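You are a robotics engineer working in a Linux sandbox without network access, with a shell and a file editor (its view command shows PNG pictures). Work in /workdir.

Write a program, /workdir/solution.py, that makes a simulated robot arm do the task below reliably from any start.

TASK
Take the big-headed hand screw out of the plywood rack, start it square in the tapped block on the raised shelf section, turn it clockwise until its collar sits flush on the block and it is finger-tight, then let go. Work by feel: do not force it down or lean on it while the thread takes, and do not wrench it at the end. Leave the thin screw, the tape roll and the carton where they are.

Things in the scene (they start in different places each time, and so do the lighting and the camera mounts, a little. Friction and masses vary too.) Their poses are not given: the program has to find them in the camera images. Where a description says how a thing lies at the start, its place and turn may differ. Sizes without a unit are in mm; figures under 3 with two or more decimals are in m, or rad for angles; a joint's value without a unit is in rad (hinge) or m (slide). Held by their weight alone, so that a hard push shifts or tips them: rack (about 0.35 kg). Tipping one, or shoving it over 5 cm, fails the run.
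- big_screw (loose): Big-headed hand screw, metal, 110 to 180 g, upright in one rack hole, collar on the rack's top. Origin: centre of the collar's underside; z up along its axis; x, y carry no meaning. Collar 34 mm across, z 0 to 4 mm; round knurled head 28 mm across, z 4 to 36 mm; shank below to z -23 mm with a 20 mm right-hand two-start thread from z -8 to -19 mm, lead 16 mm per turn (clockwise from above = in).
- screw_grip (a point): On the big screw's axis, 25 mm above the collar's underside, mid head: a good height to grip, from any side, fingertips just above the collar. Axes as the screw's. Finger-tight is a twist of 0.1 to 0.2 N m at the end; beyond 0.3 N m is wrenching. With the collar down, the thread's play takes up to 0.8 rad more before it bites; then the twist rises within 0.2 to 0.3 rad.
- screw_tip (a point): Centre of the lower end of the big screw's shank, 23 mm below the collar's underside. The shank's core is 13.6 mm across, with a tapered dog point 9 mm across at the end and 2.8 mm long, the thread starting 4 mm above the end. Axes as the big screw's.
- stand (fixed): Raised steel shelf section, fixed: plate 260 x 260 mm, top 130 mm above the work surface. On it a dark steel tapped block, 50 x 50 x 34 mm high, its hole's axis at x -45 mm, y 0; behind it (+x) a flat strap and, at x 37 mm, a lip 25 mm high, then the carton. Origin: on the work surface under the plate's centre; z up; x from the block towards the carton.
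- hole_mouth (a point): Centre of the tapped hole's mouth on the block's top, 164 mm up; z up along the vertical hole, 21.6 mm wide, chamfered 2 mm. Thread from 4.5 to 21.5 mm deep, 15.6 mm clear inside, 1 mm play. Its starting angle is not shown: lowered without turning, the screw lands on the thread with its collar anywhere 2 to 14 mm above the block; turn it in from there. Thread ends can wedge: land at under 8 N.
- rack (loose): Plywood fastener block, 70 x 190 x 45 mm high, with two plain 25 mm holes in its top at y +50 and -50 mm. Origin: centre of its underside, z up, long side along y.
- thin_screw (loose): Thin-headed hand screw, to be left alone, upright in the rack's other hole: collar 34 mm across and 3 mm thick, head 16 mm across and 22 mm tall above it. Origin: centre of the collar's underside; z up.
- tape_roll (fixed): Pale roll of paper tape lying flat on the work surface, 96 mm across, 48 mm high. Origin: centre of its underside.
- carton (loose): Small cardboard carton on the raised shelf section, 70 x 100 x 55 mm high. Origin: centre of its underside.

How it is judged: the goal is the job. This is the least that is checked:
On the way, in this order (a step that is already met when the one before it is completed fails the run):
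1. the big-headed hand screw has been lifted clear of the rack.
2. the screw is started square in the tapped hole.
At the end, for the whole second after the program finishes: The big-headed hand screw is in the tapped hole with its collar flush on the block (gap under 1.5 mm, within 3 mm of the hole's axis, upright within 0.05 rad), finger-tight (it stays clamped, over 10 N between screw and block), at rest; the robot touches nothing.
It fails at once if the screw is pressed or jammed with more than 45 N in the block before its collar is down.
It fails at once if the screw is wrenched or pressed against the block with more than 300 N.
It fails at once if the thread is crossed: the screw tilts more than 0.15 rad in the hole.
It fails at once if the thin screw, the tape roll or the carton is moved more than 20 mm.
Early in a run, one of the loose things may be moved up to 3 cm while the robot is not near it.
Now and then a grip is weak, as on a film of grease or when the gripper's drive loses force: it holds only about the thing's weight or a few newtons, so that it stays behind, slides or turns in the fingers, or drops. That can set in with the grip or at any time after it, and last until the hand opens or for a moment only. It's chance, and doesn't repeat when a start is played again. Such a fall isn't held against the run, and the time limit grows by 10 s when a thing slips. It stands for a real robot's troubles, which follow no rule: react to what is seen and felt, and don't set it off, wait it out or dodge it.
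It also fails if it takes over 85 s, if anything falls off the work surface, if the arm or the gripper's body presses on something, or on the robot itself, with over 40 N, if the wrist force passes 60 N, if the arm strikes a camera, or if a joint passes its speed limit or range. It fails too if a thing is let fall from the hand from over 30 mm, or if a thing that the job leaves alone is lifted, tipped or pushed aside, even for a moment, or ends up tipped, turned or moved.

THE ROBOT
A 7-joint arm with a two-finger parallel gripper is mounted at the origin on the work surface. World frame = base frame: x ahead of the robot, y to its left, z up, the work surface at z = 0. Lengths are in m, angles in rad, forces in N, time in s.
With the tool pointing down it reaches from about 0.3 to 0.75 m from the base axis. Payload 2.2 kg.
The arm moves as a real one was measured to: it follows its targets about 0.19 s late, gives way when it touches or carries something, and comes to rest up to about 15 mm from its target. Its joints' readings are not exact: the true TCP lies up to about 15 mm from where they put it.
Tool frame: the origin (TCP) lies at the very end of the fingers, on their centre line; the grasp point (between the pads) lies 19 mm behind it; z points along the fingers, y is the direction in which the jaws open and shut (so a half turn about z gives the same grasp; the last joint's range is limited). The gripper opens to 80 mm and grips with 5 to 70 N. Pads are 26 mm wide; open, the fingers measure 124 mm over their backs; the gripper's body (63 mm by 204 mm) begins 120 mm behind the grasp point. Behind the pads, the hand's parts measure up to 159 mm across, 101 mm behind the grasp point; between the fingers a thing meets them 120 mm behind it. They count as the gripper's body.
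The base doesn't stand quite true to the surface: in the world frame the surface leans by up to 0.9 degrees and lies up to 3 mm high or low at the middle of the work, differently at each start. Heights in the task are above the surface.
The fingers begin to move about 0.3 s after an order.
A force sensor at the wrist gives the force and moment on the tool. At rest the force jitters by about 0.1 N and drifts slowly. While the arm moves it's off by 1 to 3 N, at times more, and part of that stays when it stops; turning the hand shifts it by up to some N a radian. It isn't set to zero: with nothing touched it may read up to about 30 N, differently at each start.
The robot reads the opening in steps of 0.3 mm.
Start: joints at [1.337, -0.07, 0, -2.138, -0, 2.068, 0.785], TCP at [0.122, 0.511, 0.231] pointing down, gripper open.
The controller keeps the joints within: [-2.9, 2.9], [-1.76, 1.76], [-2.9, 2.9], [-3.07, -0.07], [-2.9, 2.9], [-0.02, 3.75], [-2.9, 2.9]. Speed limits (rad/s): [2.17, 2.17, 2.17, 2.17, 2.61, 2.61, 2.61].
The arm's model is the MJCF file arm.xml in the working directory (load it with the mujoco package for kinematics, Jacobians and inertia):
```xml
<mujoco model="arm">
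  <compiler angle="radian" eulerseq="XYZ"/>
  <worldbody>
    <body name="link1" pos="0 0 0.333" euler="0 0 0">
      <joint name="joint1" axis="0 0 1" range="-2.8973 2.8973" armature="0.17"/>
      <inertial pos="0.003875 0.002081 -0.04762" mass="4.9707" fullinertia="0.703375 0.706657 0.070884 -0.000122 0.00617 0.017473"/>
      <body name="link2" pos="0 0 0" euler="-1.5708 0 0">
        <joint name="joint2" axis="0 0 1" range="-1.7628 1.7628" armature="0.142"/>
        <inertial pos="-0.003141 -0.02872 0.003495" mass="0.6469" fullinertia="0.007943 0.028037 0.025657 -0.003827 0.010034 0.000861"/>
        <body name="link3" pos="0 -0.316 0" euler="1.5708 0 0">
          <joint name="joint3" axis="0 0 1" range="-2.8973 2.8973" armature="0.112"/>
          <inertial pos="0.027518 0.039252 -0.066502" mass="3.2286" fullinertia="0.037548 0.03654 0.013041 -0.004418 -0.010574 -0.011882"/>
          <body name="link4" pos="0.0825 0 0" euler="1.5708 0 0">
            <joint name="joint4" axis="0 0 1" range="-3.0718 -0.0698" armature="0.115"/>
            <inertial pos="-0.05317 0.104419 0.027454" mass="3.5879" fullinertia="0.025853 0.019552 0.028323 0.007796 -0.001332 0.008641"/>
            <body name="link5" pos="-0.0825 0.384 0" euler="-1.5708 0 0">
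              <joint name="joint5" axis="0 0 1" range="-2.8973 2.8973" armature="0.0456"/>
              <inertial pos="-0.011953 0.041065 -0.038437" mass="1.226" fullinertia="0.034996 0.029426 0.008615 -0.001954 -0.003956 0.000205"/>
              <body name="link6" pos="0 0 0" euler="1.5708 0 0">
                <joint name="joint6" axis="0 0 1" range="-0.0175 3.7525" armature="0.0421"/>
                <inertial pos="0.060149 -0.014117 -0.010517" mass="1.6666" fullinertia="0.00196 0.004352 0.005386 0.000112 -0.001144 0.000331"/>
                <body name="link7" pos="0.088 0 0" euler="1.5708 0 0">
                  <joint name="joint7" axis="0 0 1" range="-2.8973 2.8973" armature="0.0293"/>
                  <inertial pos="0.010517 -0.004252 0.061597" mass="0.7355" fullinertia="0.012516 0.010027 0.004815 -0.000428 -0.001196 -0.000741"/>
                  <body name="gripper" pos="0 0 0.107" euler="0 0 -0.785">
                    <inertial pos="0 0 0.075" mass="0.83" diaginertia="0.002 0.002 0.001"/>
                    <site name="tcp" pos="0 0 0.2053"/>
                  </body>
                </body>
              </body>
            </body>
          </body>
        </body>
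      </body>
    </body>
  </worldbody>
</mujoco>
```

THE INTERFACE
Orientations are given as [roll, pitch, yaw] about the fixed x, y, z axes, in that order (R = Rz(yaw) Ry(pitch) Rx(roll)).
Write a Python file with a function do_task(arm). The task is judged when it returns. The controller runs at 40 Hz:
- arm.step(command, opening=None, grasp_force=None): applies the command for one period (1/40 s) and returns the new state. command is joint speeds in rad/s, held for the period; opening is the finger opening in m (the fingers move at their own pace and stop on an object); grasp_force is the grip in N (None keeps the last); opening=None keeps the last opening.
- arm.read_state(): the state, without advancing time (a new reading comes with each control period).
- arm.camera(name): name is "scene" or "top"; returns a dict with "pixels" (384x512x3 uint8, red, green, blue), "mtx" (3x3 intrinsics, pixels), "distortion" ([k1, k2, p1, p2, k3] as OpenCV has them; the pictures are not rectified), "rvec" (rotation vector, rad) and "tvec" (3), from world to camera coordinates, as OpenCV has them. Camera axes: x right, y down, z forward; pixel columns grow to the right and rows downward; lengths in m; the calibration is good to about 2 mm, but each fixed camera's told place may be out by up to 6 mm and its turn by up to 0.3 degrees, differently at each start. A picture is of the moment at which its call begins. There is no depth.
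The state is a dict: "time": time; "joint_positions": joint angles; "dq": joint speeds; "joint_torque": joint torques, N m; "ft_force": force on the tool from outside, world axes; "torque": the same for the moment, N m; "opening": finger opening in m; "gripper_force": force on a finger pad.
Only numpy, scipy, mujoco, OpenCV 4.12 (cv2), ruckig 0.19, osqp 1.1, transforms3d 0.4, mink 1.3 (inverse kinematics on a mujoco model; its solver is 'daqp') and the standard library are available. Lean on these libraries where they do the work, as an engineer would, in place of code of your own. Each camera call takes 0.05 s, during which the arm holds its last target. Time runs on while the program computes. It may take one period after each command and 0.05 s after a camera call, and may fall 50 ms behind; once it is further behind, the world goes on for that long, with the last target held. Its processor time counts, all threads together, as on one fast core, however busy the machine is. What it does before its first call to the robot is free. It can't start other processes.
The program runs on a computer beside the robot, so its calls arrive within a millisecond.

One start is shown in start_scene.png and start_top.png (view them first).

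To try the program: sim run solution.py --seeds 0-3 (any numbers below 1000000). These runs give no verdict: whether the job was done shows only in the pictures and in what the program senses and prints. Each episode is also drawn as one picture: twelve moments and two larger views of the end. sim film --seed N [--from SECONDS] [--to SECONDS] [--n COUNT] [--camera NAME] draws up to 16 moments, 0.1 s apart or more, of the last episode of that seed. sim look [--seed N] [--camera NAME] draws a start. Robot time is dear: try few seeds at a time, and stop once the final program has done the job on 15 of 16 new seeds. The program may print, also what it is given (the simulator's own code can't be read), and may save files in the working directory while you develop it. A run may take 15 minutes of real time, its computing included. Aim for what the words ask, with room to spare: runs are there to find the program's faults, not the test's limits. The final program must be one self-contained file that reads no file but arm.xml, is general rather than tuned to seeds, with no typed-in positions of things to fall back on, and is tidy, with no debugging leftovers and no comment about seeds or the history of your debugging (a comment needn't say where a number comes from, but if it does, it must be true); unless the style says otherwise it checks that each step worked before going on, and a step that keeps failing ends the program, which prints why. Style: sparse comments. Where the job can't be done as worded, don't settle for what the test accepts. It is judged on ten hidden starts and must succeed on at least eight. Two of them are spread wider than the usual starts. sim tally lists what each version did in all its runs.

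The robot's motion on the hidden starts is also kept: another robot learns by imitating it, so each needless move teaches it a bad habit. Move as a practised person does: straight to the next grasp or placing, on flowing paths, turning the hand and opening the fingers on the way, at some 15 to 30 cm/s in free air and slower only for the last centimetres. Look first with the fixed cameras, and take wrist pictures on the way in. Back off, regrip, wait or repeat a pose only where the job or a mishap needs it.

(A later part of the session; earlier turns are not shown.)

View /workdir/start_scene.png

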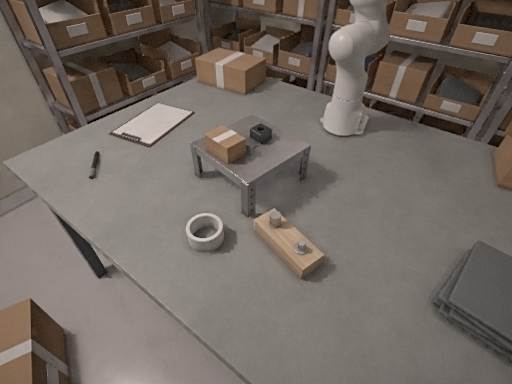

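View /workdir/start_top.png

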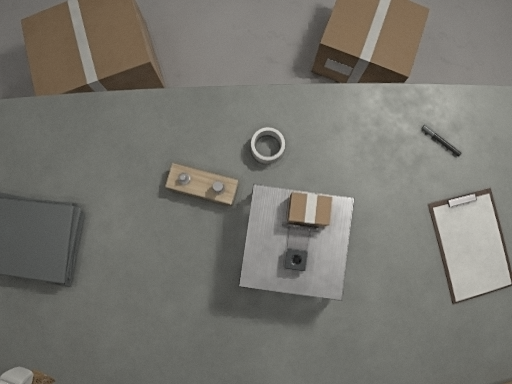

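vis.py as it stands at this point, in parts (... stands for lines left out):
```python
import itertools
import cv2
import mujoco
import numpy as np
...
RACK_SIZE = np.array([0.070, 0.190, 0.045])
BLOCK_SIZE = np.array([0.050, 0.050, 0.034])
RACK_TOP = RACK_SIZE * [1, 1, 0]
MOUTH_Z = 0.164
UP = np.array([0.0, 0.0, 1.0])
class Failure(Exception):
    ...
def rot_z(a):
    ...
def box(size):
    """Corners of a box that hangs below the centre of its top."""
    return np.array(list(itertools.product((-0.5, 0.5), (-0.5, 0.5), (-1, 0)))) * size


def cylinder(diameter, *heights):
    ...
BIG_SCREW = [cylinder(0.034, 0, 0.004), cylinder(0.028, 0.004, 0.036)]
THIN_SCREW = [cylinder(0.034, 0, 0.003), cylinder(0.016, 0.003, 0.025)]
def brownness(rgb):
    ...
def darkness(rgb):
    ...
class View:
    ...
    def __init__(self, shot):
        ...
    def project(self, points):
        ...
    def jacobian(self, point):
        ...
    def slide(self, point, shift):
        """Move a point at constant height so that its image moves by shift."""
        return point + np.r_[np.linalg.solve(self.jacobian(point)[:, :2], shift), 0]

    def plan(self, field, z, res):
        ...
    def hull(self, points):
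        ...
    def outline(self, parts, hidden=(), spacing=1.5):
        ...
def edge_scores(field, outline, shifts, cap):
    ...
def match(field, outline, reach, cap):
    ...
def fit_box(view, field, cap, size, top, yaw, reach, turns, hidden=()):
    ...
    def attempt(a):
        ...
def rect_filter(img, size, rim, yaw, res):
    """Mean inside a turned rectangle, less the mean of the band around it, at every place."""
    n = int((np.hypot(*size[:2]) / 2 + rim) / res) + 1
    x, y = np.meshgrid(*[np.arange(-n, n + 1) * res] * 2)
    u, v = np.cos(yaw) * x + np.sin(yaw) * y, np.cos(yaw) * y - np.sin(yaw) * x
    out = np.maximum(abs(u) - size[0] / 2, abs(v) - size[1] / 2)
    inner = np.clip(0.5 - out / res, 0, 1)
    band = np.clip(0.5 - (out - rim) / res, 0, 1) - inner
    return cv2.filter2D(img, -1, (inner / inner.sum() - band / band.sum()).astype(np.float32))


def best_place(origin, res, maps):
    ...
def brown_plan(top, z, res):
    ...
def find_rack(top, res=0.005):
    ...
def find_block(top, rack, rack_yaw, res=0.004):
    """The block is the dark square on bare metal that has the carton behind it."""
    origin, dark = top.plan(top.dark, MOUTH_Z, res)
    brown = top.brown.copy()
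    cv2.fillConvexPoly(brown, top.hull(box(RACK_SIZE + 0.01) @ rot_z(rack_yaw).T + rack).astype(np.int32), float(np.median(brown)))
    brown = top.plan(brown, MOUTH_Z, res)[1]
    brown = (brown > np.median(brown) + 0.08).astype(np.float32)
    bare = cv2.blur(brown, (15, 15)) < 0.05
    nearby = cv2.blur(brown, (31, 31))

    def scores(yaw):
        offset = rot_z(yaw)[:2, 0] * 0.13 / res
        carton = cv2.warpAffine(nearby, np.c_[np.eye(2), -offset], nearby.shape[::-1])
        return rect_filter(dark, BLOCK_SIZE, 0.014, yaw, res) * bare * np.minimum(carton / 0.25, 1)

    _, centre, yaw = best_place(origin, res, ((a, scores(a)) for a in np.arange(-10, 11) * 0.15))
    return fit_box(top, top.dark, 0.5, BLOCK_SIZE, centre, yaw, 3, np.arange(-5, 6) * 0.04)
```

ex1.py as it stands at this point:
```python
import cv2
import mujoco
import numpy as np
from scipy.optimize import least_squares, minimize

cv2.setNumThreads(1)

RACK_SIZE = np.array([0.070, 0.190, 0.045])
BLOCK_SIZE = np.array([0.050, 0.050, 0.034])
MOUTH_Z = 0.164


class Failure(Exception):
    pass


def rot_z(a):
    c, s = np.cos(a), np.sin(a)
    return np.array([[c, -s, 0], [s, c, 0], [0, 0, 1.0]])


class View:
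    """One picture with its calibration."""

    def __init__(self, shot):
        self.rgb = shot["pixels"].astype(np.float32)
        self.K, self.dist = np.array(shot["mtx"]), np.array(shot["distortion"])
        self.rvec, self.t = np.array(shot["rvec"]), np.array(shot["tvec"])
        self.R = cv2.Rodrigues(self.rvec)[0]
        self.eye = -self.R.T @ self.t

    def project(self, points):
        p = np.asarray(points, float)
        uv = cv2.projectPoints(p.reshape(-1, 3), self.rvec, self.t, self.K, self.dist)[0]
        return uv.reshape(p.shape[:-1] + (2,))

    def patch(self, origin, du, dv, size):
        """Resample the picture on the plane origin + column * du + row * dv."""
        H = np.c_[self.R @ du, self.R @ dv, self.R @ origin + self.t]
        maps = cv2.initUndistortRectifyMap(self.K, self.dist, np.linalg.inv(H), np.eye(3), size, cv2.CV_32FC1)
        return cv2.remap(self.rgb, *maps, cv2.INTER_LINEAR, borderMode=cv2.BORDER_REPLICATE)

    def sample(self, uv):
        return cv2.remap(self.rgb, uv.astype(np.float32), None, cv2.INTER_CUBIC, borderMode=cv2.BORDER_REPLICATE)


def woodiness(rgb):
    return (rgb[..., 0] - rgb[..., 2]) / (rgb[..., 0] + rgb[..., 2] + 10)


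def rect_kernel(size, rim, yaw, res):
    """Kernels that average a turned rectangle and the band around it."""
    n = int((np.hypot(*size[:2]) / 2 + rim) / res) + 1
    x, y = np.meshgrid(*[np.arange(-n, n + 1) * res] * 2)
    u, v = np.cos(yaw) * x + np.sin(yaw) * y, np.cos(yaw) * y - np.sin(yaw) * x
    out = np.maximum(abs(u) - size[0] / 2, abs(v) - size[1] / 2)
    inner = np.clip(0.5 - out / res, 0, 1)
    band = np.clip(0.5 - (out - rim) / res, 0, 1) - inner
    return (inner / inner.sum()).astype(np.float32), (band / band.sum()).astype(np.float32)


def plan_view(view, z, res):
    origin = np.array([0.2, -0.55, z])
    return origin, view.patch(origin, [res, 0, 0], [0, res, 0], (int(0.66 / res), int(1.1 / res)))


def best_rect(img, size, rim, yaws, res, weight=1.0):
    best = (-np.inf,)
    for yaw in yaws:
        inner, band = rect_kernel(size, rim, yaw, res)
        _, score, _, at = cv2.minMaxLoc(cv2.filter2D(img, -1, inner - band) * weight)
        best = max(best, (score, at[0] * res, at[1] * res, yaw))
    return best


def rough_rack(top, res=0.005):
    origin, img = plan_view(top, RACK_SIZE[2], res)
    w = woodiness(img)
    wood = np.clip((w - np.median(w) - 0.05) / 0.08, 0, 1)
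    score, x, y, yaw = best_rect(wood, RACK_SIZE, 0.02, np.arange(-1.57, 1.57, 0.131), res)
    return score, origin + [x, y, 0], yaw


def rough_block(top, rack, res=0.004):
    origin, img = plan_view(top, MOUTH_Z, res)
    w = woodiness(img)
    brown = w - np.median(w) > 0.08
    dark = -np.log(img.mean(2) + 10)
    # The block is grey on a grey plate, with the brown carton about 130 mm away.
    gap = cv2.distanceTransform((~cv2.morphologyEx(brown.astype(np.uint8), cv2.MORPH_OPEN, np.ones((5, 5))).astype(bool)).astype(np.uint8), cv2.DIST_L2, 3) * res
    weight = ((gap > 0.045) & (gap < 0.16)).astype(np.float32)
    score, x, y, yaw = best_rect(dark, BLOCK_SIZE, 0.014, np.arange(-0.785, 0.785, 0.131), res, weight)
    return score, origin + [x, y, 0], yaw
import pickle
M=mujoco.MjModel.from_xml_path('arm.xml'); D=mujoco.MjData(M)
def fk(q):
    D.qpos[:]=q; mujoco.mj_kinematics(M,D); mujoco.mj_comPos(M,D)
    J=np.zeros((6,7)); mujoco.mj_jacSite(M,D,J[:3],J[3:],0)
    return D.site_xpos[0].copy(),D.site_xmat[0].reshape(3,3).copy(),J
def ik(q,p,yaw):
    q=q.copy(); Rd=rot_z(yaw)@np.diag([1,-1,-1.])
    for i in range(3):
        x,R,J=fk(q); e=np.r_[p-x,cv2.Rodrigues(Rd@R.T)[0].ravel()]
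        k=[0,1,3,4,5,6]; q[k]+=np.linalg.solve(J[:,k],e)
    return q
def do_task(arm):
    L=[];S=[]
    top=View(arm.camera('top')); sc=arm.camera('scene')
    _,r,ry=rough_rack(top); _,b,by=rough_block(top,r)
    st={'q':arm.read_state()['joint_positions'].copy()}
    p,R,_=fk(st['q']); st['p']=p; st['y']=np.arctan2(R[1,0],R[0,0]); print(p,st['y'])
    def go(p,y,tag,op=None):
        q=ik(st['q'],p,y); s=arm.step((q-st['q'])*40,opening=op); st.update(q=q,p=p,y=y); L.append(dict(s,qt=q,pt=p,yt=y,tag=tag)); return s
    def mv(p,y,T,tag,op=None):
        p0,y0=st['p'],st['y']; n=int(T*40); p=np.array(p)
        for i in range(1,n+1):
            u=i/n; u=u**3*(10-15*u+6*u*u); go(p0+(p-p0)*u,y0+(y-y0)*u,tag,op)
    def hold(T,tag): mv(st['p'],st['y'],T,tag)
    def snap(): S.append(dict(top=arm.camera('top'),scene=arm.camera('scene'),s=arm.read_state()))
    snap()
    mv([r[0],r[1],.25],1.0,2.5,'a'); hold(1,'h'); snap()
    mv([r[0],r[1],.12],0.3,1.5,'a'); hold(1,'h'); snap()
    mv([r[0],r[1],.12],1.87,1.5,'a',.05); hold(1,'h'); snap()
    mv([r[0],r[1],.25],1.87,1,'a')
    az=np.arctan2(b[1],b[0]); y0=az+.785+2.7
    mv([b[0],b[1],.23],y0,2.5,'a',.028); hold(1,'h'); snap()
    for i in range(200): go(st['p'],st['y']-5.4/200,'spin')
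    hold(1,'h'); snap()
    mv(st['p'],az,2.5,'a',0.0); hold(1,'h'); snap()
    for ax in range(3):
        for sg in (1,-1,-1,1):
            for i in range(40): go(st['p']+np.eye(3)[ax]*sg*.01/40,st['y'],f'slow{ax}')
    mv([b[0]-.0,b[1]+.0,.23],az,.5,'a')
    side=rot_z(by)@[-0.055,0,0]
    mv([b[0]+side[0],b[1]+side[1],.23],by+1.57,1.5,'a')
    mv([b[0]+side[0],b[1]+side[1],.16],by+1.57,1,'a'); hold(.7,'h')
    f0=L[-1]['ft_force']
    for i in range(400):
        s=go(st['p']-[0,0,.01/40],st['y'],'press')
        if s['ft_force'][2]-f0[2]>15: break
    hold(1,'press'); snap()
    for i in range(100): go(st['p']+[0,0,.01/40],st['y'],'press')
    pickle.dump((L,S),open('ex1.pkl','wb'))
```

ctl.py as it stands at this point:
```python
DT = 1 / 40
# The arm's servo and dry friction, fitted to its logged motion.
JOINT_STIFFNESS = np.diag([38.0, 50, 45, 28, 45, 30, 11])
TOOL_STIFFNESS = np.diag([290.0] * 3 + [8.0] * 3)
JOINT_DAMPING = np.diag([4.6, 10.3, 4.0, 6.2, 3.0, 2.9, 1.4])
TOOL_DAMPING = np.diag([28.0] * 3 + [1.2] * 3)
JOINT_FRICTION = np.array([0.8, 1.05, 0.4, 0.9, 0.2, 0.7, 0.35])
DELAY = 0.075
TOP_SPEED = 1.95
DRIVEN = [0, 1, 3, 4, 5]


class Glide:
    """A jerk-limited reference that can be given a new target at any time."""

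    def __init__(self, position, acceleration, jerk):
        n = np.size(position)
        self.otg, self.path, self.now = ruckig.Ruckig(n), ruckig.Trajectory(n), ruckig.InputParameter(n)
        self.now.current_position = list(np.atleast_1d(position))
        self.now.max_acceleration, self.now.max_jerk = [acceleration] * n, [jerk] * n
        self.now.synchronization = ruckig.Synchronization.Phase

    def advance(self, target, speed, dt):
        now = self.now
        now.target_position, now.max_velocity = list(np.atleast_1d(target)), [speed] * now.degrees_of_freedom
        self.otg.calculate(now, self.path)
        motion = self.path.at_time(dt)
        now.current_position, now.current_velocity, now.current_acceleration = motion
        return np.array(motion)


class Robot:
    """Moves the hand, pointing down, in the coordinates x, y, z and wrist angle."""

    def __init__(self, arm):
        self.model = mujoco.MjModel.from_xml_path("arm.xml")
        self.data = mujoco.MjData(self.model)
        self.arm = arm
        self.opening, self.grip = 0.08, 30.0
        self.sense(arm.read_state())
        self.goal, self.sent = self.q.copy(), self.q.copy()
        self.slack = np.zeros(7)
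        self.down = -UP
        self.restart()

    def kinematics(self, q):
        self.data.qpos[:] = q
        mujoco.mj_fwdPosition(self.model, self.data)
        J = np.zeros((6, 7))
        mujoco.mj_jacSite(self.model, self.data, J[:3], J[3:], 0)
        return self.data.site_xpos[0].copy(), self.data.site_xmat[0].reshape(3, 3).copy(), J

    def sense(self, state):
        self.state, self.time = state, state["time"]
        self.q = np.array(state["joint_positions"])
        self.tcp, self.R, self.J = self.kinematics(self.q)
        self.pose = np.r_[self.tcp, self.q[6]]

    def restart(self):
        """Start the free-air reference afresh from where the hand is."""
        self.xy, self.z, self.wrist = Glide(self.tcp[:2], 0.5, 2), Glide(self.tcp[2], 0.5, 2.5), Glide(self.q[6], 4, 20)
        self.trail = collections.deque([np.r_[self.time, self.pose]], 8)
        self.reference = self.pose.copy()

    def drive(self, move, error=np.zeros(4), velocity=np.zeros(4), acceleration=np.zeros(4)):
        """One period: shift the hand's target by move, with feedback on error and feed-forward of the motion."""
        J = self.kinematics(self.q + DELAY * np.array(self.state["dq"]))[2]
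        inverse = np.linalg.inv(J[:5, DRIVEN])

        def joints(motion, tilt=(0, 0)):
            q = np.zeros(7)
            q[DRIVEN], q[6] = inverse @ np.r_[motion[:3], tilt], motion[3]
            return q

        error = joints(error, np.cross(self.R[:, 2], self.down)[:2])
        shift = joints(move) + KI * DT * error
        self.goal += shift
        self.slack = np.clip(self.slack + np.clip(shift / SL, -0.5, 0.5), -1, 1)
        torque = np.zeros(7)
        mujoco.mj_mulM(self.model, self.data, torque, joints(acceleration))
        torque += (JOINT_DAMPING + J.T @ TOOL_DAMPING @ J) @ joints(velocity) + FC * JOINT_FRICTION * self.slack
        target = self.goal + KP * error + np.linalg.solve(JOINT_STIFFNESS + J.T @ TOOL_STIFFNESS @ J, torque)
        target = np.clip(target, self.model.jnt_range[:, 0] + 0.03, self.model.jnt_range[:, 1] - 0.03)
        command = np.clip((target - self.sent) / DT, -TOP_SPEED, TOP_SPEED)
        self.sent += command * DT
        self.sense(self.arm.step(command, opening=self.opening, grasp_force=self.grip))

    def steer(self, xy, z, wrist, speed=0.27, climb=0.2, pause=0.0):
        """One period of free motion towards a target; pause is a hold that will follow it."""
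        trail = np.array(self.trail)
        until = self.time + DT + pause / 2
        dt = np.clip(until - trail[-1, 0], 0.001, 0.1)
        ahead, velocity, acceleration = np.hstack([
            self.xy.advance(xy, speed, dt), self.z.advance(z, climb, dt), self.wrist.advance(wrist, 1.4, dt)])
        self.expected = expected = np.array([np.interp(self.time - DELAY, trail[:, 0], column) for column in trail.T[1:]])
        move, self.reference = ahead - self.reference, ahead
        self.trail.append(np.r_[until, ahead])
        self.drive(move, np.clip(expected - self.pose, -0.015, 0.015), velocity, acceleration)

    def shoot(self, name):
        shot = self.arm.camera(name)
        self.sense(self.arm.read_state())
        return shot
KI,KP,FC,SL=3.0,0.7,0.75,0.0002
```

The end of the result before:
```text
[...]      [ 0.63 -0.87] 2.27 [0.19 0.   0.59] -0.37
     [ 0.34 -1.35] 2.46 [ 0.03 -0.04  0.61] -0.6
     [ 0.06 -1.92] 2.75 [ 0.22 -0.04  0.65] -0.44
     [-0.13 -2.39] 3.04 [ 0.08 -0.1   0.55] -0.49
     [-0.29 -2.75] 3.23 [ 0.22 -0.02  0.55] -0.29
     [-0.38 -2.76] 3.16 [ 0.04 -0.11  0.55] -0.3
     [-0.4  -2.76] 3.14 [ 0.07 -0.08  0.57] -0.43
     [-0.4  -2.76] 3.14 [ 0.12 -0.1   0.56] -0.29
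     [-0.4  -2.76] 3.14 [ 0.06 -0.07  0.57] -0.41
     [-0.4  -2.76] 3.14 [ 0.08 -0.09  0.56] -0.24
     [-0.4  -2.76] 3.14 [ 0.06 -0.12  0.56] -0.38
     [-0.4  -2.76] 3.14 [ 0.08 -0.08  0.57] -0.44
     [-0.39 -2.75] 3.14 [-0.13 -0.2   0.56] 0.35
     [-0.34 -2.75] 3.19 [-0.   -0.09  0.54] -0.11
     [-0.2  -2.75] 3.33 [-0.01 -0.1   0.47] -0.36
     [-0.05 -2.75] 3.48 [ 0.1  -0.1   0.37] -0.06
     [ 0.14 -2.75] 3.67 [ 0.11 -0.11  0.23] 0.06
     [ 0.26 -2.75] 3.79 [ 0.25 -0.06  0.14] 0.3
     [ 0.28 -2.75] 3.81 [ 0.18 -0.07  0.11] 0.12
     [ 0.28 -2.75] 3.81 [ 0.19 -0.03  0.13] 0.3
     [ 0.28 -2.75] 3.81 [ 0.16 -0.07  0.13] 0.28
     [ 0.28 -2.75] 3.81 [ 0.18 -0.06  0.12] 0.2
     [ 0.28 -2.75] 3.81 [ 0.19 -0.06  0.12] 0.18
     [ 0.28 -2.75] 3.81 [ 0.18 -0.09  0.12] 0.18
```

```bash
cd /workdir; cat > solution.py <<'E'
"""Take the big hand screw from its rack and turn it finger-tight into the tapped block."""
import collections
import itertools

import cv2
import mujoco
import numpy as np
import ruckig

cv2.setNumThreads(1)

DT = 1 / 40
UP = np.array([0.0, 0.0, 1.0])

RACK_SIZE = np.array([0.070, 0.190, 0.045])
RACK_TOP = RACK_SIZE * [1, 1, 0]
BLOCK_SIZE = np.array([0.050, 0.050, 0.034])
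MOUTH_Z = 0.164
HEAD, SHANK = 0.028, 0.023
ADVANCE = 0.016 / (2 * np.pi)

GRIP_HEIGHT = 0.010  # fingertips above the collar's underside
TRAVEL_Z = 0.245
WRIST_RANGE = 2.78
FINGER_TIGHT = 0.15

# The arm's servo, dry friction and mean joint reading errors, fitted to its logged motion and pictures.
JOINT_STIFFNESS = np.diag([38.0, 50, 45, 28, 45, 30, 11])
TOOL_STIFFNESS = np.diag([290.0] * 3 + [8.0] * 3)
JOINT_DAMPING = np.diag([4.6, 10.3, 4.0, 6.2, 3.0, 2.9, 1.4])
TOOL_DAMPING = np.diag([28.0] * 3 + [1.2] * 3)
JOINT_FRICTION = np.array([0.8, 1.05, 0.4, 0.9, 0.2, 0.7, 0.35])
JOINT_OFFSETS = np.array([-2.2, 5.6, 4.1, -11.2, 19.0, -4.4, 0]) * 1e-3
DELAY = 0.075
DRIVEN = [0, 1, 3, 4, 5]


class Failure(Exception):
    pass


def rot_z(a):
    c, s = np.cos(a), np.sin(a)
    return np.array([[c, -s, 0], [s, c, 0], [0, 0, 1.0]])


def box(size):
    """Corners of a box that hangs below the centre of its top."""
    return np.array(list(itertools.product((-0.5, 0.5), (-0.5, 0.5), (-1, 0)))) * size


def cylinder(diameter, *heights):
    a = np.arange(20) * np.pi / 10
    return np.vstack([np.c_[np.cos(a) * diameter / 2, np.sin(a) * diameter / 2, np.full(20, z)] for z in heights])


# ---------------------------------------------------------------- pictures

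# Visible shapes of the robot: the dark cap on link 6, and a finger as (height, thickness) pairs.
WRIST_CAP = cylinder(0.0666, 0)[:, :2] @ [[1.01, -0.25, 0], [0, 0, 1]] + [0.0867, 0.0757, 0]
FINGER = np.array([[x, k * thickness, -height - 0.0059] for x in (-0.0117, 0.0117) for k in (0, 1)
                   for height, thickness in ((0, 0.003), (0.025, 0.014), (0.05, 0.0238), (0.08, 0.0334))])


class View:
    """One picture with its calibration."""

    def __init__(self, name, shot):
        self.name = name
        rgb = shot["pixels"].astype(np.float32)
        red, blue = rgb[..., 0], rgb[..., 2]
        self.red, self.blue = np.log(red + 10), np.log(blue + 10)
        self.dark = -np.log(red + rgb[..., 1] + blue + 30)
        self.brown = (red - blue) / (red + blue + 10)
        self.K, self.dist = np.array(shot["mtx"]), np.array(shot["distortion"])
        self.rvec, self.t = np.array(shot["rvec"]), np.array(shot["tvec"])
        self.R = cv2.Rodrigues(self.rvec)[0]
        self.eye = -self.R.T @ self.t

    def project(self, points):
        return cv2.projectPoints(np.reshape(points, (-1, 3)), self.rvec, self.t, self.K, self.dist)[0][:, 0]

    def jacobian(self, point):
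        return cv2.projectPoints(point[None], self.rvec, self.t, self.K, self.dist)[1][:, 3:6] @ self.R

    def slide(self, point, shift):
        """Move a point at constant height so that its image moves by shift."""
        return point + np.r_[np.linalg.solve(self.jacobian(point)[:, :2], shift), 0]

    def plan(self, field, z, res):
        """Resample a field on the level plane at height z within reach; columns run along x, rows along y."""
        origin = np.array([0.2, -0.55, z])
        H = np.c_[self.R[:, :2] * res, self.R @ origin + self.t]
        size = int(0.66 / res), int(1.1 / res)
        maps = cv2.initUndistortRectifyMap(self.K, self.dist, np.linalg.inv(H), np.eye(3), size, cv2.CV_32FC1)
        return origin, cv2.remap(field, *maps, cv2.INTER_LINEAR, borderMode=cv2.BORDER_REPLICATE)

    def hull(self, points):
        return cv2.convexHull(self.project(points).astype(np.float32))[:, 0]

    def outline(self, parts, hidden=(), spacing=1.5):
        """Points and outward normals on the visible silhouette of convex parts."""
        hulls = [self.hull(part) for part in parts]
        covers = [self.hull(part) for part in hidden]
        points, normals = [], []
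        for hull in hulls:
            edge = np.roll(hull, -1, 0) - hull
            length = np.linalg.norm(edge, axis=1)
            ends = np.cumsum(length)
            s = np.arange(spacing / 2, ends[-1], spacing)
            i = np.searchsorted(ends, s)
            along = edge[i] / length[i, None]
            p = hull[i] + along * (s - ends[i] + length[i])[:, None]
            keep = np.all((p > 6) & (p < np.array(self.dark.shape[::-1]) - 7), axis=1)
            for other in covers + [h for h in hulls if h is not hull]:
                keep &= np.array([cv2.pointPolygonTest(other, x, True) < -0.5 for x in p.tolist()], bool)
            points.append(p[keep])
            normals.append(np.c_[along[:, 1], -along[:, 0]][keep])
        return np.vstack(points), np.vstack(normals)


def match(field, outline, reach, contrast, around=(0, 0)):
    """Score and pixel shift of the place where a field drops most across an outline."""
    points, normals = outline
    shift = np.array(around, float)
    if len(points) < 12:
        return 0.0, shift
    for step, n in ((1.0, reach), (0.3, 3), (0.1, 2)):
        shifts = shift + step * np.mgrid[-n:n + 1, -n:n + 1].reshape(2, -1).T
        inner, outer = (cv2.remap(field, (shifts[:, None] + points + side * normals).astype(np.float32), None,
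                                  cv2.INTER_LINEAR, borderMode=cv2.BORDER_REPLICATE) for side in (-1, 1))
        scores = np.tanh((inner - outer) / contrast).mean(1)
        shift = shifts[scores.argmax()]
    return float(scores.max()), shift


Fit = collections.namedtuple("Fit", "score top yaw")


def fit_box(view, field, size, guess, reach, turns=(0,), hidden=()):
    """The upright box that fits best near a guess."""
    fits = []
    for yaw in guess.yaw + np.asarray(turns):
        score, shift = match(field, view.outline([box(size) @ rot_z(yaw).T + guess.top], hidden), reach, 0.45)
        fits.append(Fit(score, view.slide(guess.top, shift), yaw))
    return max(fits, key=lambda fit: fit.score)


def rect_filter(img, size, rim, yaw, res):
    """Mean inside a turned rectangle, less the mean of the band around it, at every place."""
    n = int((np.hypot(*size[:2]) / 2 + rim) / res) + 1
    x, y = np.meshgrid(*[np.arange(-n, n + 1) * res] * 2)
    u, v = np.cos(yaw) * x + np.sin(yaw) * y, np.cos(yaw) * y - np.sin(yaw) * x
    out = np.maximum(abs(u) - size[0] / 2, abs(v) - size[1] / 2)
    inner = np.clip(0.5 - out / res, 0, 1)
    band = np.clip(0.5 - (out - rim) / res, 0, 1) - inner
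    return cv2.filter2D(img, -1, (inner / inner.sum() - band / band.sum()).astype(np.float32))


def best_place(origin, res, yaws, scores):
    fits = []
    for yaw in yaws:
        _, score, _, at = cv2.minMaxLoc(scores(yaw))
        fits.append(Fit(score, origin + np.r_[at, 0] * res, yaw))
    return max(fits, key=lambda fit: fit.score)


def find_rack(top, res=0.005):
    origin, brown = top.plan(top.brown, RACK_SIZE[2], res)
    wood = np.clip((brown - np.median(brown) - 0.05) / 0.08, 0, 1)
    rack = best_place(origin, res, np.arange(-12, 12) * np.pi / 24,
                      lambda yaw: rect_filter(wood, RACK_SIZE, 0.02, yaw, res))
    rack = fit_box(top, top.red, RACK_TOP, rack, 4, np.arange(-3, 4) * 0.04)
    return fit_box(top, top.red, RACK_TOP, rack, 1, np.arange(-3, 4) * 0.01)


def find_block(top, rack, res=0.004):
    """The block is the dark square on bare metal that has the carton behind it."""
    origin, dark = top.plan(top.dark, MOUTH_Z, res)
    brown = top.brown.copy()
    cv2.fillConvexPoly(brown, top.hull(box(RACK_SIZE + 0.01) @ rot_z(rack.yaw).T + rack.top).astype(np.int32), 0)
    brown = top.plan(brown, MOUTH_Z, res)[1]
    brown = (brown > np.median(brown) + 0.08).astype(np.float32)
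    bare, nearby = cv2.blur(brown, (15, 15)) < 0.05, cv2.blur(brown, (31, 31))

    def scores(yaw):
        carton = cv2.warpAffine(nearby, np.c_[np.eye(2), -rot_z(yaw)[:2, 0] * 0.13 / res], nearby.shape[::-1])
        return rect_filter(dark, BLOCK_SIZE, 0.014, yaw, res) * bare * np.minimum(carton / 0.25, 1)

    block = best_place(origin, res, np.arange(-10, 11) * 0.15, scores)
    return fit_box(top, top.dark, BLOCK_SIZE, block, 3, np.arange(-5, 6) * 0.04)


def rank_screws(top, rack):
    """Both screws' places in the rack's frame, the one that looks big-headed first."""
    found = []
    for side in (1, -1):
        hole = rack.top + side * 0.05 * rot_z(rack.yaw)[:, 1]
        big, shift = match(top.blue, top.outline([cylinder(HEAD, 0.036) + hole], spacing=0.7), 1, 0.4)
        thin, _ = match(top.blue, top.outline([cylinder(0.016, 0.025) + hole], spacing=0.7), 1, 0.4)
        play = np.clip(top.slide(hole, shift) - hole, -0.002, 0.002)
        found.append((big - thin, rot_z(-rack.yaw) @ (hole + play - rack.top)))
    return [place for _, place in sorted(found, key=lambda f: -f[0])]


# ---------------------------------------------------------------- robot

class Glide:
    """A jerk-limited reference that can be given a new target at any time."""

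    def __init__(self, position, acceleration, jerk):
        n = np.size(position)
        self.otg, self.path, self.now = ruckig.Ruckig(n), ruckig.Trajectory(n), ruckig.InputParameter(n)
        self.now.current_position = list(np.atleast_1d(position))
        self.now.max_acceleration, self.now.max_jerk = [acceleration] * n, [jerk] * n
        self.now.synchronization = ruckig.Synchronization.Phase

    def advance(self, target, speed, dt):
        now = self.now
        now.target_position, now.max_velocity = list(np.atleast_1d(target)), [speed] * now.degrees_of_freedom
        self.otg.calculate(now, self.path)
        motion = self.path.at_time(dt)
        now.current_position, now.current_velocity, now.current_acceleration = motion
        return np.array(motion)


class TwistZero:
    """The twist reading's zero, which follows a sine of the hand's yaw (a Kalman filter)."""

    def __init__(self):
        self.x, self.P = np.zeros(3), np.diag([0.5, 0.5, 3.0]) ** 2

    def at(self, yaw):
        return self.x @ [np.cos(yaw), np.sin(yaw), 1]

    def learn(self, yaw, reading, noise):
        h = np.array([np.cos(yaw), np.sin(yaw), 1])
        self.P[2, 2] += 0.001 ** 2
        gain = self.P @ h / (h @ self.P @ h + noise ** 2)
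        self.x += gain * (reading - h @ self.x)
        self.P -= np.outer(gain, h @ self.P)


class Robot:
    """Moves the hand, pointing down. A pose is x, y, z of the fingertips and the wrist angle."""

    def __init__(self, arm, model):
        self.arm, self.model, self.data = arm, model, mujoco.MjData(model)
        self.opening, self.grip = 0.08, 30.0
        self.sense(arm.read_state())
        self.goal, self.sent = self.q.copy(), self.q.copy()
        self.slack = np.zeros(7)
        self.force_zero, self.force = np.array(self.state["ft_force"]), np.zeros(3)
        self.twist_zero = TwistZero()
        self.restart()

    def kinematics(self, q):
        self.data.qpos[:] = q + JOINT_OFFSETS
        mujoco.mj_fwdPosition(self.model, self.data)
        J = np.zeros((6, 7))
        mujoco.mj_jacSite(self.model, self.data, J[:3], J[3:], 0)
        return self.data.site_xpos[0].copy(), self.data.site_xmat[0].reshape(3, 3).copy(), J

    def sense(self, state):
        self.state, self.time, self.gap = state, state["time"], state["opening"]
        self.q = np.array(state["joint_positions"])
        self.tcp, self.R, self.J = self.kinematics(self.q)
        self.pose = np.r_[self.tcp, self.q[6]]
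        self.velocity = self.J[:3] @ state["dq"]
        self.yaw = np.arctan2(self.R[1, 0], self.R[0, 0])
        self.twist_reading = state["torque"][2]

    def tare(self):
        """Take in the present readings as those of a hand that touches nothing."""
        self.force_zero += 0.05 * (self.state["ft_force"] - self.force_zero)
        self.twist_zero.learn(self.yaw, self.twist_reading, 0.04)

    def restart(self):
        """Start the free-air reference afresh from where the hand is."""
        self.glides = Glide(self.tcp[:2], 0.5, 2), Glide(self.tcp[2], 0.6, 3), Glide(self.q[6], 4, 20)
        self.trail = collections.deque([np.r_[self.time, self.pose]], 8)
        self.reference = self.pose.copy()

    def drive(self, move, error, velocity, acceleration=(0, 0, 0, 0)):
        """One period: shift the hand's target by move, with feedback on error and feed-forward of the motion."""
        J = self.kinematics(self.q + DELAY * np.array(self.state["dq"]))[2]
        inverse = np.linalg.inv(J[:5, DRIVEN])

        def joints(motion, tilt=(0, 0)):
            q = np.zeros(7)
            q[DRIVEN], q[6] = inverse @ np.r_[motion[:3], tilt], motion[3]
            return q

        error = joints(error, np.cross(UP, self.R[:, 2])[:2])
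        shift = joints(move) + 3.0 * DT * error
        self.goal += shift
        self.slack = np.clip(self.slack + np.clip(shift / 0.0002, -0.5, 0.5), -1, 1)
        torque = np.zeros(7)
        mujoco.mj_mulM(self.model, self.data, torque, joints(acceleration))
        torque += (JOINT_DAMPING + J.T @ TOOL_DAMPING @ J) @ joints(velocity) + 0.75 * JOINT_FRICTION * self.slack
        target = self.goal + 0.7 * error + np.linalg.solve(JOINT_STIFFNESS + J.T @ TOOL_STIFFNESS @ J, torque)
        target = np.clip(target, self.model.jnt_range[:, 0] + 0.03, self.model.jnt_range[:, 1] - 0.03)
        command = np.clip((target - self.sent) / DT, -1.95, 1.95)
        self.sent += command * DT
        self.sense(self.arm.step(command, opening=self.opening, grasp_force=self.grip))
        self.force += 0.35 * (self.state["ft_force"] - self.force_zero - self.force)

    def steer(self, xy, z, wrist, climb=0.25, pause=0.0):
        """One period of free motion towards a target; pause is a hold that will follow it."""
        trail = np.array(self.trail)
        until = self.time + DT + pause / 2
        dt = np.clip(until - trail[-1, 0], 0.001, 0.1)
        ahead, velocity, acceleration = np.hstack([
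            glide.advance(target, speed, dt)
            for glide, target, speed in zip(self.glides, (xy, z, wrist), (0.25, climb, 1.4))])
        expected = np.array([np.interp(self.time - DELAY, trail[:, 0], column) for column in trail.T[1:]])
        move, self.reference = ahead - self.reference, ahead
        self.trail.append(np.r_[until, ahead])
        self.drive(move, np.clip(expected - self.pose, -0.015, 0.015), velocity, acceleration)

    def feel(self, press, spin=0.0, feed=0.0, sweep=(0, 0)):
        """One period in contact: rest on the work with press newtons and give way sideways."""
        side = np.linalg.norm(self.force[:2])
        give = self.force[:2] * max(0, 1 - 0.6 / max(side, 1e-6))
        velocity = np.r_[np.clip(0.004 * give, -0.015, 0.015) + sweep,
                         np.clip(0.0035 * (self.force[2] - press), -0.012, 0.03) - feed, spin]
        self.reference[:2] += velocity[:2] * DT
        if side > 1.0:
            self.reference[:2] += 0.3 * (self.tcp[:2] - self.reference[:2])
        self.drive(velocity * DT, np.r_[self.reference[:2] - self.tcp[:2], 0, 0], velocity)

    def shoot(self, name):
        shot = self.arm.camera(name)
        self.sense(self.arm.read_state())
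        return View(name, shot)

    def within(self, seconds):
        end = self.time + seconds
        while self.time < end:
            yield


# ---------------------------------------------------------------- where things are

class Survey:
    """Least-squares estimate of the rack and the block together with the errors of the joint readings,
    both cameras and the surface. Seeing the hand in the same pictures as the things cancels those errors."""

    CAMERA, SURFACE, RACK, BLOCK = {"top": 7, "scene": 13}, 19, 22, 24
    SPREAD = np.r_[[0.003] * 7, ([0.003] * 3 + [0.002] * 3) * 2, 0.002, 0.006, 0.006, [0.02] * 4]

    def __init__(self, robot):
        self.robot = robot
        self.rows, self.values = [], []
        self.x = np.zeros(len(self.SPREAD))
        top, scene = robot.shoot("top"), robot.shoot("scene")
        self.eye = scene.eye
        self.rack = find_rack(top)
        self.block = find_block(top, self.rack)
        if self.rack.score < 0.3 or self.block.score < 0.25:
            raise Failure("cannot find the rack and the tapped block in the top picture")
        self.screws = rank_screws(top, self.rack)
        self.rack_at_first, self.rack_moved = {}, np.zeros(3)
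        for view in (top, scene):
            self.rack_at_first[view.name] = self.add_thing(view, view.red, RACK_TOP, self.rack, self.RACK)
            self.add_thing(view, view.dark, BLOCK_SIZE, self.block, self.BLOCK)

    def camera_rows(self, view, point):
        rows, at = np.zeros((3, len(self.x))), self.CAMERA[view.name]
        rows[:, at:at + 6] = np.c_[np.eye(3), np.cross(np.eye(3), point - view.eye).T]
        return rows

    def thing_rows(self, point, at):
        rows = np.zeros((3, len(self.x)))
        rows[:2, at:at + 2] = np.eye(2)
        rows[:, self.SURFACE:self.SURFACE + 3] = [[0, -point[2], 0], [0, 0, -point[2]], [1, point[0] - 0.55, point[1]]]
        return rows

    def add(self, rows, values, noise):
        self.rows.append(rows / np.c_[noise])
        self.values.append(values / np.array(noise))
        A, y = np.vstack(self.rows), np.hstack(self.values)
        weight = np.ones(len(y))
        for _ in range(5):
            self.x = np.linalg.solve(A.T * weight @ A + np.diag(self.SPREAD ** -2), A.T @ (weight * y))
            weight = 1 / (1 + (A @ self.x - y) ** 2 / 4)

    def add_thing(self, view, field, size, guess, at):
        fit = fit_box(view, field, size, guess, 8)
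        if fit.score > 0.2:
            J = view.jacobian(guess.top)
            rows = self.camera_rows(view, guess.top) + self.thing_rows(guess.top, at)
            self.add(J @ rows, J @ (fit.top - guess.top), [0.3, 0.3])
        return fit

    def look(self, name, holding):
        """Take a picture of the moving hand: of its wrist cap from the top, of its fingers from the side."""
        robot = self.robot
        q, gap = robot.q, robot.gap
        view = robot.shoot(name)
        tcp, R, _ = robot.kinematics(q)
        data = robot.data
        if name == "top":
            cap = WRIST_CAP @ data.xmat[6].reshape(3, 3).T + data.xpos[6]
            point, body, outline = cap.mean(0), 6, view.outline([cap])
            field, contrast, least, noise = view.dark, 1.0, 85, [0.25, 0.25]
        else:
            fingers = [(FINGER + [0, gap / 2, 0]) * [1, side, 1] for side in (1, -1)]
            covers = [box([0.03, 0.045, 0.03]) + [0, side * (gap / 2 + 0.018), -0.082] for side in (1, -1)]
            covers.append(box([0.063, 0.204, 0.06]) - 0.139 * UP)
            if holding:
                covers.append(cylinder(0.022, GRIP_HEIGHT, GRIP_HEIGHT - 0.036))
            point, body = tcp - 0.035 * R[:, 2], 8
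            outline = view.outline([part @ R.T + tcp for part in fingers], [part @ R.T + tcp for part in covers])
            field, contrast, least, noise = -view.blue, 0.5, 40, [0.35, 0.8]
        rows, J = self.camera_rows(view, point), np.zeros((3, 7))
        mujoco.mj_jac(robot.model, data, J, None, point, body)
        rows[:, :7] = J
        rows = view.jacobian(point) @ rows
        score, shift = match(field, outline, 8 if name == "top" else 4, contrast, rows @ self.x)
        if score > 0.45 and len(outline[0]) >= least:
            self.add(rows, shift, noise)
        if not holding:
            self.follow_rack(view, tcp, R)

    def follow_rack(self, view, tcp, R):
        joints = self.robot.data.xpos
        links = [np.vstack([joints[i] + cylinder(0.17, -0.08, 0.09) for i in pair]) for pair in ((4, 5), (5, 7), (7, 8))]
        hidden = links + [box([0.07, 0.21, 0.09]) @ R.T + tcp + 0.13 * UP,
                          box([0.035, self.robot.gap + 0.09, 0.14]) @ R.T + tcp]
        first = self.rack_at_first[view.name]
        guess = Fit(0, first.top + self.rack_moved * [1, 1, 0], first.yaw + self.rack_moved[2])
        face = [box(RACK_TOP) @ rot_z(guess.yaw).T + guess.top]
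        if first.score < 0.2 or len(view.outline(face, hidden)[0]) < 0.7 * len(view.outline(face)[0]):
            return
        here = fit_box(view, view.red, RACK_TOP, guess, 0, hidden=hidden)
        fit = here
        if here.score < 0.75 * first.score:
            fit = fit_box(view, view.red, RACK_TOP, guess, 15, np.arange(-2, 3) * 0.08, hidden)
            fit = fit_box(view, view.red, RACK_TOP, fit, 1, np.arange(-2, 3) * 0.02, hidden)
        if fit.score > 0.7 * first.score and np.linalg.norm(fit.top - guess.top) > 0.003:
            self.rack_moved = np.r_[(fit.top - first.top)[:2], fit.yaw - first.yaw]

    def aim(self, point, at):
        """Where a point is, in the coordinates that the joint readings give."""
        return point + self.thing_rows(point, at) @ self.x - self.robot.J[:3] @ self.x[:7]

    def screw(self):
        place = rot_z(self.rack.yaw + self.rack_moved[2]) @ self.screws[0]
        return self.aim(self.rack.top + self.rack_moved * [1, 1, 0] + place, self.RACK)

    def mouth(self):
        return self.aim(self.block.top, self.BLOCK)

    def shelf_gap(self, xy):
        """Least level distance from some points to the shelf's plate; negative over it."""
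        local = abs((np.atleast_2d(xy) - self.block.top[:2]) @ rot_z(self.block.yaw)[:2, :2] - [0.045, 0]) - 0.13
        return np.min(np.linalg.norm(np.maximum(local, 0), axis=1) + np.minimum(local.max(1), 0))


# ---------------------------------------------------------------- the job

class Job:
    def __init__(self, arm, model):
        self.robot = Robot(arm, model)
        self.survey = Survey(self.robot)
        self.robot.restart()
        self.cameras, self.next_look = itertools.cycle(("scene", "top")), 0.0

    def travel(self, xy, z, wrist, holding, climb=0.25):
        """One period of free motion, with a picture now and then."""
        robot = self.robot
        due = robot.time >= self.next_look
        robot.steer(xy, z, wrist, climb, 0.05 * due)
        robot.tare()
        if due:
            self.survey.look(next(self.cameras), holding)
            self.next_look = robot.time + 0.22

    def grasp_wrist(self, screw):
        """Jaws along the side camera's line of sight, where it judges worst, if the shelf leaves room."""
        sight = np.arctan2(*(screw - self.survey.eye)[1::-1])

        def cost(turn):
            ends = screw[:2] + np.outer([-0.075, 0.075], rot_z(sight + turn)[:2, 0])
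            return abs(turn) + 100 * max(0, 0.04 - self.survey.shelf_gap(ends))

        yaw = sight + min(np.linspace(-1.5, 1.5, 31), key=cost) + np.pi / 2
        wrist = np.arctan2(screw[1], screw[0]) + np.pi / 4 - yaw
        return (wrist + 2.5) % np.pi - 2.5

    def reach_screw(self):
        robot, survey = self.robot, self.survey
        robot.opening = 0.056
        wrist = self.grasp_wrist(survey.screw())
        for _ in robot.within(10):
            goal = survey.screw() + GRIP_HEIGHT * UP
            left = np.linalg.norm(goal[:2] - robot.reference[:2])
            z = goal[2] + np.interp(left, [0.006, 0.02, 0.25], [0, 0.055, 0.18])
            room = min(0.12, survey.shelf_gap(goal[:2]))
            gap = survey.shelf_gap(np.linspace(robot.reference[:2], goal[:2], 20))
            gap -= 0.06 * max(0, abs(wrist - robot.q[6]) - 0.3) * (room < 0.12)
            z = max(z, np.interp(gap, [room - 0.06, room - 0.01], [TRAVEL_Z - 0.015, goal[2]]))
            above = robot.tcp[2] - goal[2]
            if above > 0.03:
                self.travel(goal[:2], z, wrist, False)
            else:
                robot.steer(goal[:2], z, wrist)
            if above < 0.05 and robot.force[2] > 8:
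                return False
            if np.linalg.norm(goal - robot.tcp) < 0.006 and abs(wrist - robot.q[6]) < 0.1:
                self.close(goal, wrist)
                return True
        raise Failure("the hand does not get to the screw")

    def close(self, place, wrist):
        robot = self.robot
        robot.opening = 0.0
        gaps = collections.deque(maxlen=4)
        for _ in robot.within(1.5):
            robot.steer(place[:2], place[2], wrist)
            gaps.append(robot.gap)
            if len(gaps) == 4 and np.ptp(gaps) < 0.0004 and robot.state["gripper_force"] > 0.6 * robot.grip:
                return

    def open(self, gap):
        robot = self.robot
        robot.opening = gap
        for _ in robot.within(1.5):
            robot.steer(robot.reference[:2], robot.reference[2], robot.reference[3])
            if robot.gap > HEAD + 0.005:
                return
        raise Failure("the fingers do not open")

    def holds_head(self):
        return abs(self.robot.gap - HEAD) < 0.004

    def carry(self):
        robot, survey = self.robot, self.survey
        start = robot.reference.copy()
        clear = np.interp(survey.shelf_gap(start[:2]), [0.05, 0.2], [0.17, 0.11])
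        for _ in robot.within(12):
            if not self.holds_head():
                return False
            goal = survey.mouth() + (GRIP_HEIGHT + SHANK) * UP
            left, above = np.linalg.norm(goal[:2] - robot.tcp[:2]), robot.tcp[2] - goal[2]
            if robot.tcp[2] < clear and left > 0.05:
                wrist = start[3] if robot.tcp[2] < start[2] + 0.02 else -WRIST_RANGE
                self.travel(start[:2], TRAVEL_Z, wrist, True)
                continue
            lined_up = left < 0.003 and robot.q[6] < 0.1 - WRIST_RANGE
            z = goal[2] + 0.004 if lined_up else np.interp(left, [0.003, 0.07], [goal[2] + 0.015, TRAVEL_Z])
            self.travel(goal[:2], z, -WRIST_RANGE, True, 0.25 if left > 0.1 else 0.06)
            if lined_up and above < 0.009 or left < 0.02 and robot.force[2] > 5:
                return True
        raise Failure("the hand does not get to the block")

    def depth(self):
        """How far the screw's tip should be inside the hole."""
        return self.survey.mouth()[2] + GRIP_HEIGHT + SHANK - self.robot.tcp[2]

    def land(self):
        robot = self.robot
        heights = collections.deque(maxlen=12)
        for _ in robot.within(8):
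            robot.feel(3.5)
            heights.append(robot.tcp[2])
            if len(heights) == 12 and heights[0] - heights[-1] < 0.0004 and robot.force[2] > 2.3:
                return
        raise Failure("the screw does not come to rest on the block")

    def turn(self):
        robot = self.robot
        spin, twist, recent = 0.0, 0.0, collections.deque()
        for _ in robot.within(20):
            twist += 0.5 * (robot.twist_reading - robot.twist_zero.at(robot.yaw) - twist)
            self.twist = twist
            recent.append((robot.q[6], robot.yaw, robot.twist_reading))
            while recent[0][0] < robot.q[6] - 0.35:
                _, yaw, reading = recent.popleft()
                if twist < 0.04:
                    robot.twist_zero.learn(yaw, reading, 0.02)
            if twist > FINGER_TIGHT - 0.01:
                return "tight"
            if robot.q[6] > WRIST_RANGE - 0.03:
                return "wound up"
            limit = min(np.interp(twist, [0.03, 0.08, FINGER_TIGHT], [0.9, 0.3, 0.1]), 4 * (WRIST_RANGE - robot.q[6]))
            spin = min(spin + 3 * DT, limit)
            robot.feel(3.0, spin, ADVANCE * spin)
        raise Failure("the screw does not turn")

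    def regrip(self):
        robot = self.robot
        robot.restart()
        place, wrist = robot.tcp, max(robot.q[6] - 1.8, -WRIST_RANGE)
        self.open(0.044)
        for _ in robot.within(4):
            robot.steer(place[:2], place[2], wrist)
            robot.tare()
            if robot.q[6] < wrist + 0.15:
                break
        self.close(place, wrist)

    def let_go(self):
        robot = self.robot
        robot.restart()
        place = robot.pose
        self.open(0.056)
        for _ in robot.within(1.2):
            robot.steer(place[:2], place[2] + 0.06, place[3])

    def run(self):
        if not self.reach_screw() or not self.holds_head():
            raise Failure("no grasp")
        if not self.carry():
            raise Failure("lost")
        self.land()
        if self.depth() < 0.005:
            raise Failure("on top")
        if self.turn() != "tight":
            self.regrip()
            if self.turn() != "tight":
                raise Failure("not tight")
        self.let_go()


def do_task(arm):
    model = mujoco.MjModel.from_xml_path("arm.xml")
    try:
        Job(arm, model).run()
        print("The screw is in, finger-tight.")
    except Failure as reason:
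        print("Stopped:", reason)
E
cat > dbg_tail.py <<'E'

import pickle, sys
_L=[];_S=[];_ph=['']; _J=[]
def _wrap(n):
    f=getattr(Job,n)
    def g(self,*a,**k):
        old=_ph[0]; _ph[0]=n; _J[:]=[self]; r=f(self,*a,**k); rb=self.robot; sv=self.survey
        print('%5.2f %-11s %-9s gap %.1f gf %.0f q7 %.2f depth %.1f  dxy'%(rb.time,n,r,rb.gap*1e3,rb.state['gripper_force'],rb.q[6],self.depth()*1e3),((rb.tcp-(sv.mouth() if rb.tcp[2]>.15 else sv.screw()))[:2]*1e3).round(1),'F',rb.force.round(1),'moved',sv.rack_moved.round(3) if sv.rack_moved.any() else '')
        _ph[0]=old; return r
    setattr(Job,n,g)
for _n in 'reach_screw carry land turn regrip let_go search withdraw unwind rescue'.split():
    if hasattr(Job,_n): _wrap(_n)
_d=Robot.drive
def _drive(self,*a,**k):
    _d(self,*a,**k)
    _L.append(dict(self.state,ph=_ph[0],pose=self.pose,ref=self.reference.copy(),F=self.force.copy(),tw=self.twist_reading-self.twist_zero.at(self.yaw),sent=self.sent.copy(),yaw=self.yaw))
Robot.drive=_drive
_do=do_task
class _A:
    def __init__(s,a): s.a=a; s.step=a.step; s.read_state=a.read_state
    def camera(s,n):
        st=s.a.read_state(); c=s.a.camera(n); _S.append((n,st,c,_ph[0])); return c
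def do_task(arm):
    a=_A(arm); _do(a); a.camera('scene'); a.camera('top')
    sv=_J[0].survey; name='%.3f_%.3f'%tuple(sv.block.top[:2]); print(name, 'dq',(sv.x[:7]*1e3).round(1))
    pickle.dump((_L,_S),open('log/'+name+'.pkl','wb'))
E
mkdir -p log; cat > go.sh <<'E'
cd /workdir; cat solution.py dbg_tail.py > dbg.py; sim run dbg.py --seeds $1 | grep -v drawn | sed 's/(forces smoothed.*limit)//'
E
sh go.sh 0-3
```

```text
seed 0: ran (19.86 s, 0.11 s of it while the program computed)
  peaks : {'wrist_N': 5.44, 'joint_speed': 0.61}
  printed:
     4.96 reach_screw True      gap 25.2 gf 30 q7 -2.09 depth 144.8  dxy [0.4 0.6] F [-0.3 -0.2  0.4] moved 
     8.68 carry       True      gap 25.2 gf 30 q7 -2.78 depth -6.6  dxy [ 0.6 -1. ] F [ 0.2 -0.9 -0.8] moved 
    10.78 land        None      gap 25.2 gf 30 q7 -2.78 depth 11.8  dxy [ 1.1 -0.5] F [0.1 0.5 2.3] moved 
    16.83 turn        tight     gap 25.2 gf 30 q7 2.48 depth 22.3  dxy [ 2.1 -0.5] F [-1.8 -0.1  4.2] moved 
    18.46 let_go      None      gap 55.9 gf 0 q7 2.48 depth -37.7  dxy [ 2.9 -0.2] F [ 0.6 -0.5  1.4] moved 
    The screw is in, finger-tight.
    0.635_0.246 dq [-0.5  1.5 -1.5  0.3  0.3  0.5  0. ]
seed 1: ran (18.03 s, 0.11 s of it while the program computed)
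  peaks : {'wrist_N': 3.39, 'joint_speed': 0.61}
  printed:
     3.41 reach_screw True      gap 25.2 gf 30 q7 -0.61 depth 143.1  dxy [ 0.4 -0.8] F [-0.4 -1.3  0.3] moved 
     7.13 carry       True      gap 25.2 gf 30 q7 -2.78 depth -7.3  dxy [-0.8 -0.7] F [-0.2  0.7  0.1] moved 
     9.53 land        None      gap 25.2 gf 30 q7 -2.78 depth 14.9  dxy [ 1.1 -1.3] F [ 0.3 -0.2  2.4] moved 
    15.01 turn        tight     gap 25.2 gf 30 q7 1.66 depth 24.1  dxy [ 0.4 -1.7] F [-0.2  0.1  3.2] moved 
    16.63 let_go      None      gap 55.9 gf 0 q7 1.66 depth -36.1  dxy [ 1.1 -1.9] F [-0.2  0.   1.5] moved 
    The screw is in, finger-tight.
    0.475_-0.300 dq [-0.1  0.2 -0.1 -0.2  0.1  1.3  0. ]
seed 2: ran (22.41 s, 0.11 s of it while the program computed)
  peaks : {'wrist_N': 4.41, 'joint_speed': 0.61}
  printed:
     4.63 reach_screw True      gap 25.0 gf 30 q7 -1.85 depth 145.1  dxy [-0.2 -0.7] F [-0.3 -0.4  0.7] moved 
     7.93 carry       True      gap 25.0 gf 30 q7 -2.78 depth -7.6  dxy [-0.2  0.6] F [-0.9 -0.6 -0.5] moved 
     9.88 land        None      gap 25.0 gf 30 q7 -2.78 depth 11.0  dxy [ 0.1 -0.4] F [-0.4 -0.8  2.3] moved 
    16.53 turn        wound up  gap 25.0 gf 30 q7 2.75 depth 21.3  dxy [-0.5 -1.1] F [-0.2 -0.7  2.8] moved 
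    19.13 regrip      None      gap 25.0 gf 30 q7 0.96 depth 21.4  dxy [-0.7 -0.7] F [ 0.5  1.  -0.9] moved 
    19.38 turn        tight     gap 25.0 gf 30 q7 1.00 depth 21.5  dxy [-0.5 -0.6] F [-0.3  0.1  0.7] moved 
    21.01 let_go      None      gap 55.9 gf 0 q7 1.00 depth -38.8  dxy [-0.1 -0.7] F [-0.2 -0.1  0.1] moved 
    The screw is in, finger-tight.
    0.584_0.243 dq [-1.6  0.9  2.2  0.3 -0.9 -1.  -0. ]
seed 3: ran (17.9 s, 0.1 s of it while the program computed)
  peaks : {'wrist_N': 3.41, 'joint_speed': 0.61}
  printed:
     3.65 reach_screw True      gap 25.2 gf 30 q7 -0.72 depth 140.3  dxy [ 0.4 -0.9] F [-0.5 -0.1 -0.3] moved 
     6.95 carry       True      gap 25.2 gf 30 q7 -2.78 depth -7.3  dxy [-1.4 -0. ] F [ 0.2  0.1 -0.6] moved 
     9.30 land        None      gap 25.2 gf 30 q7 -2.78 depth 15.3  dxy [ 1.7 -0.5] F [ 0.3 -0.   2.4] moved 
    14.88 turn        tight     gap 25.2 gf 30 q7 2.00 depth 25.0  dxy [1.8 1.6] F [ 0.2 -0.5  3.3] moved 
    16.50 let_go      None      gap 55.9 gf 0 q7 2.00 depth -34.9  dxy [1.3 1.8] F [ 0.1 -0.3  1.7] moved 
    The screw is in, finger-tight.
    0.381_-0.179 dq [ 0.5  0.1 -0.6  1.1  0.2 -0.3  0. ]
4 run
```

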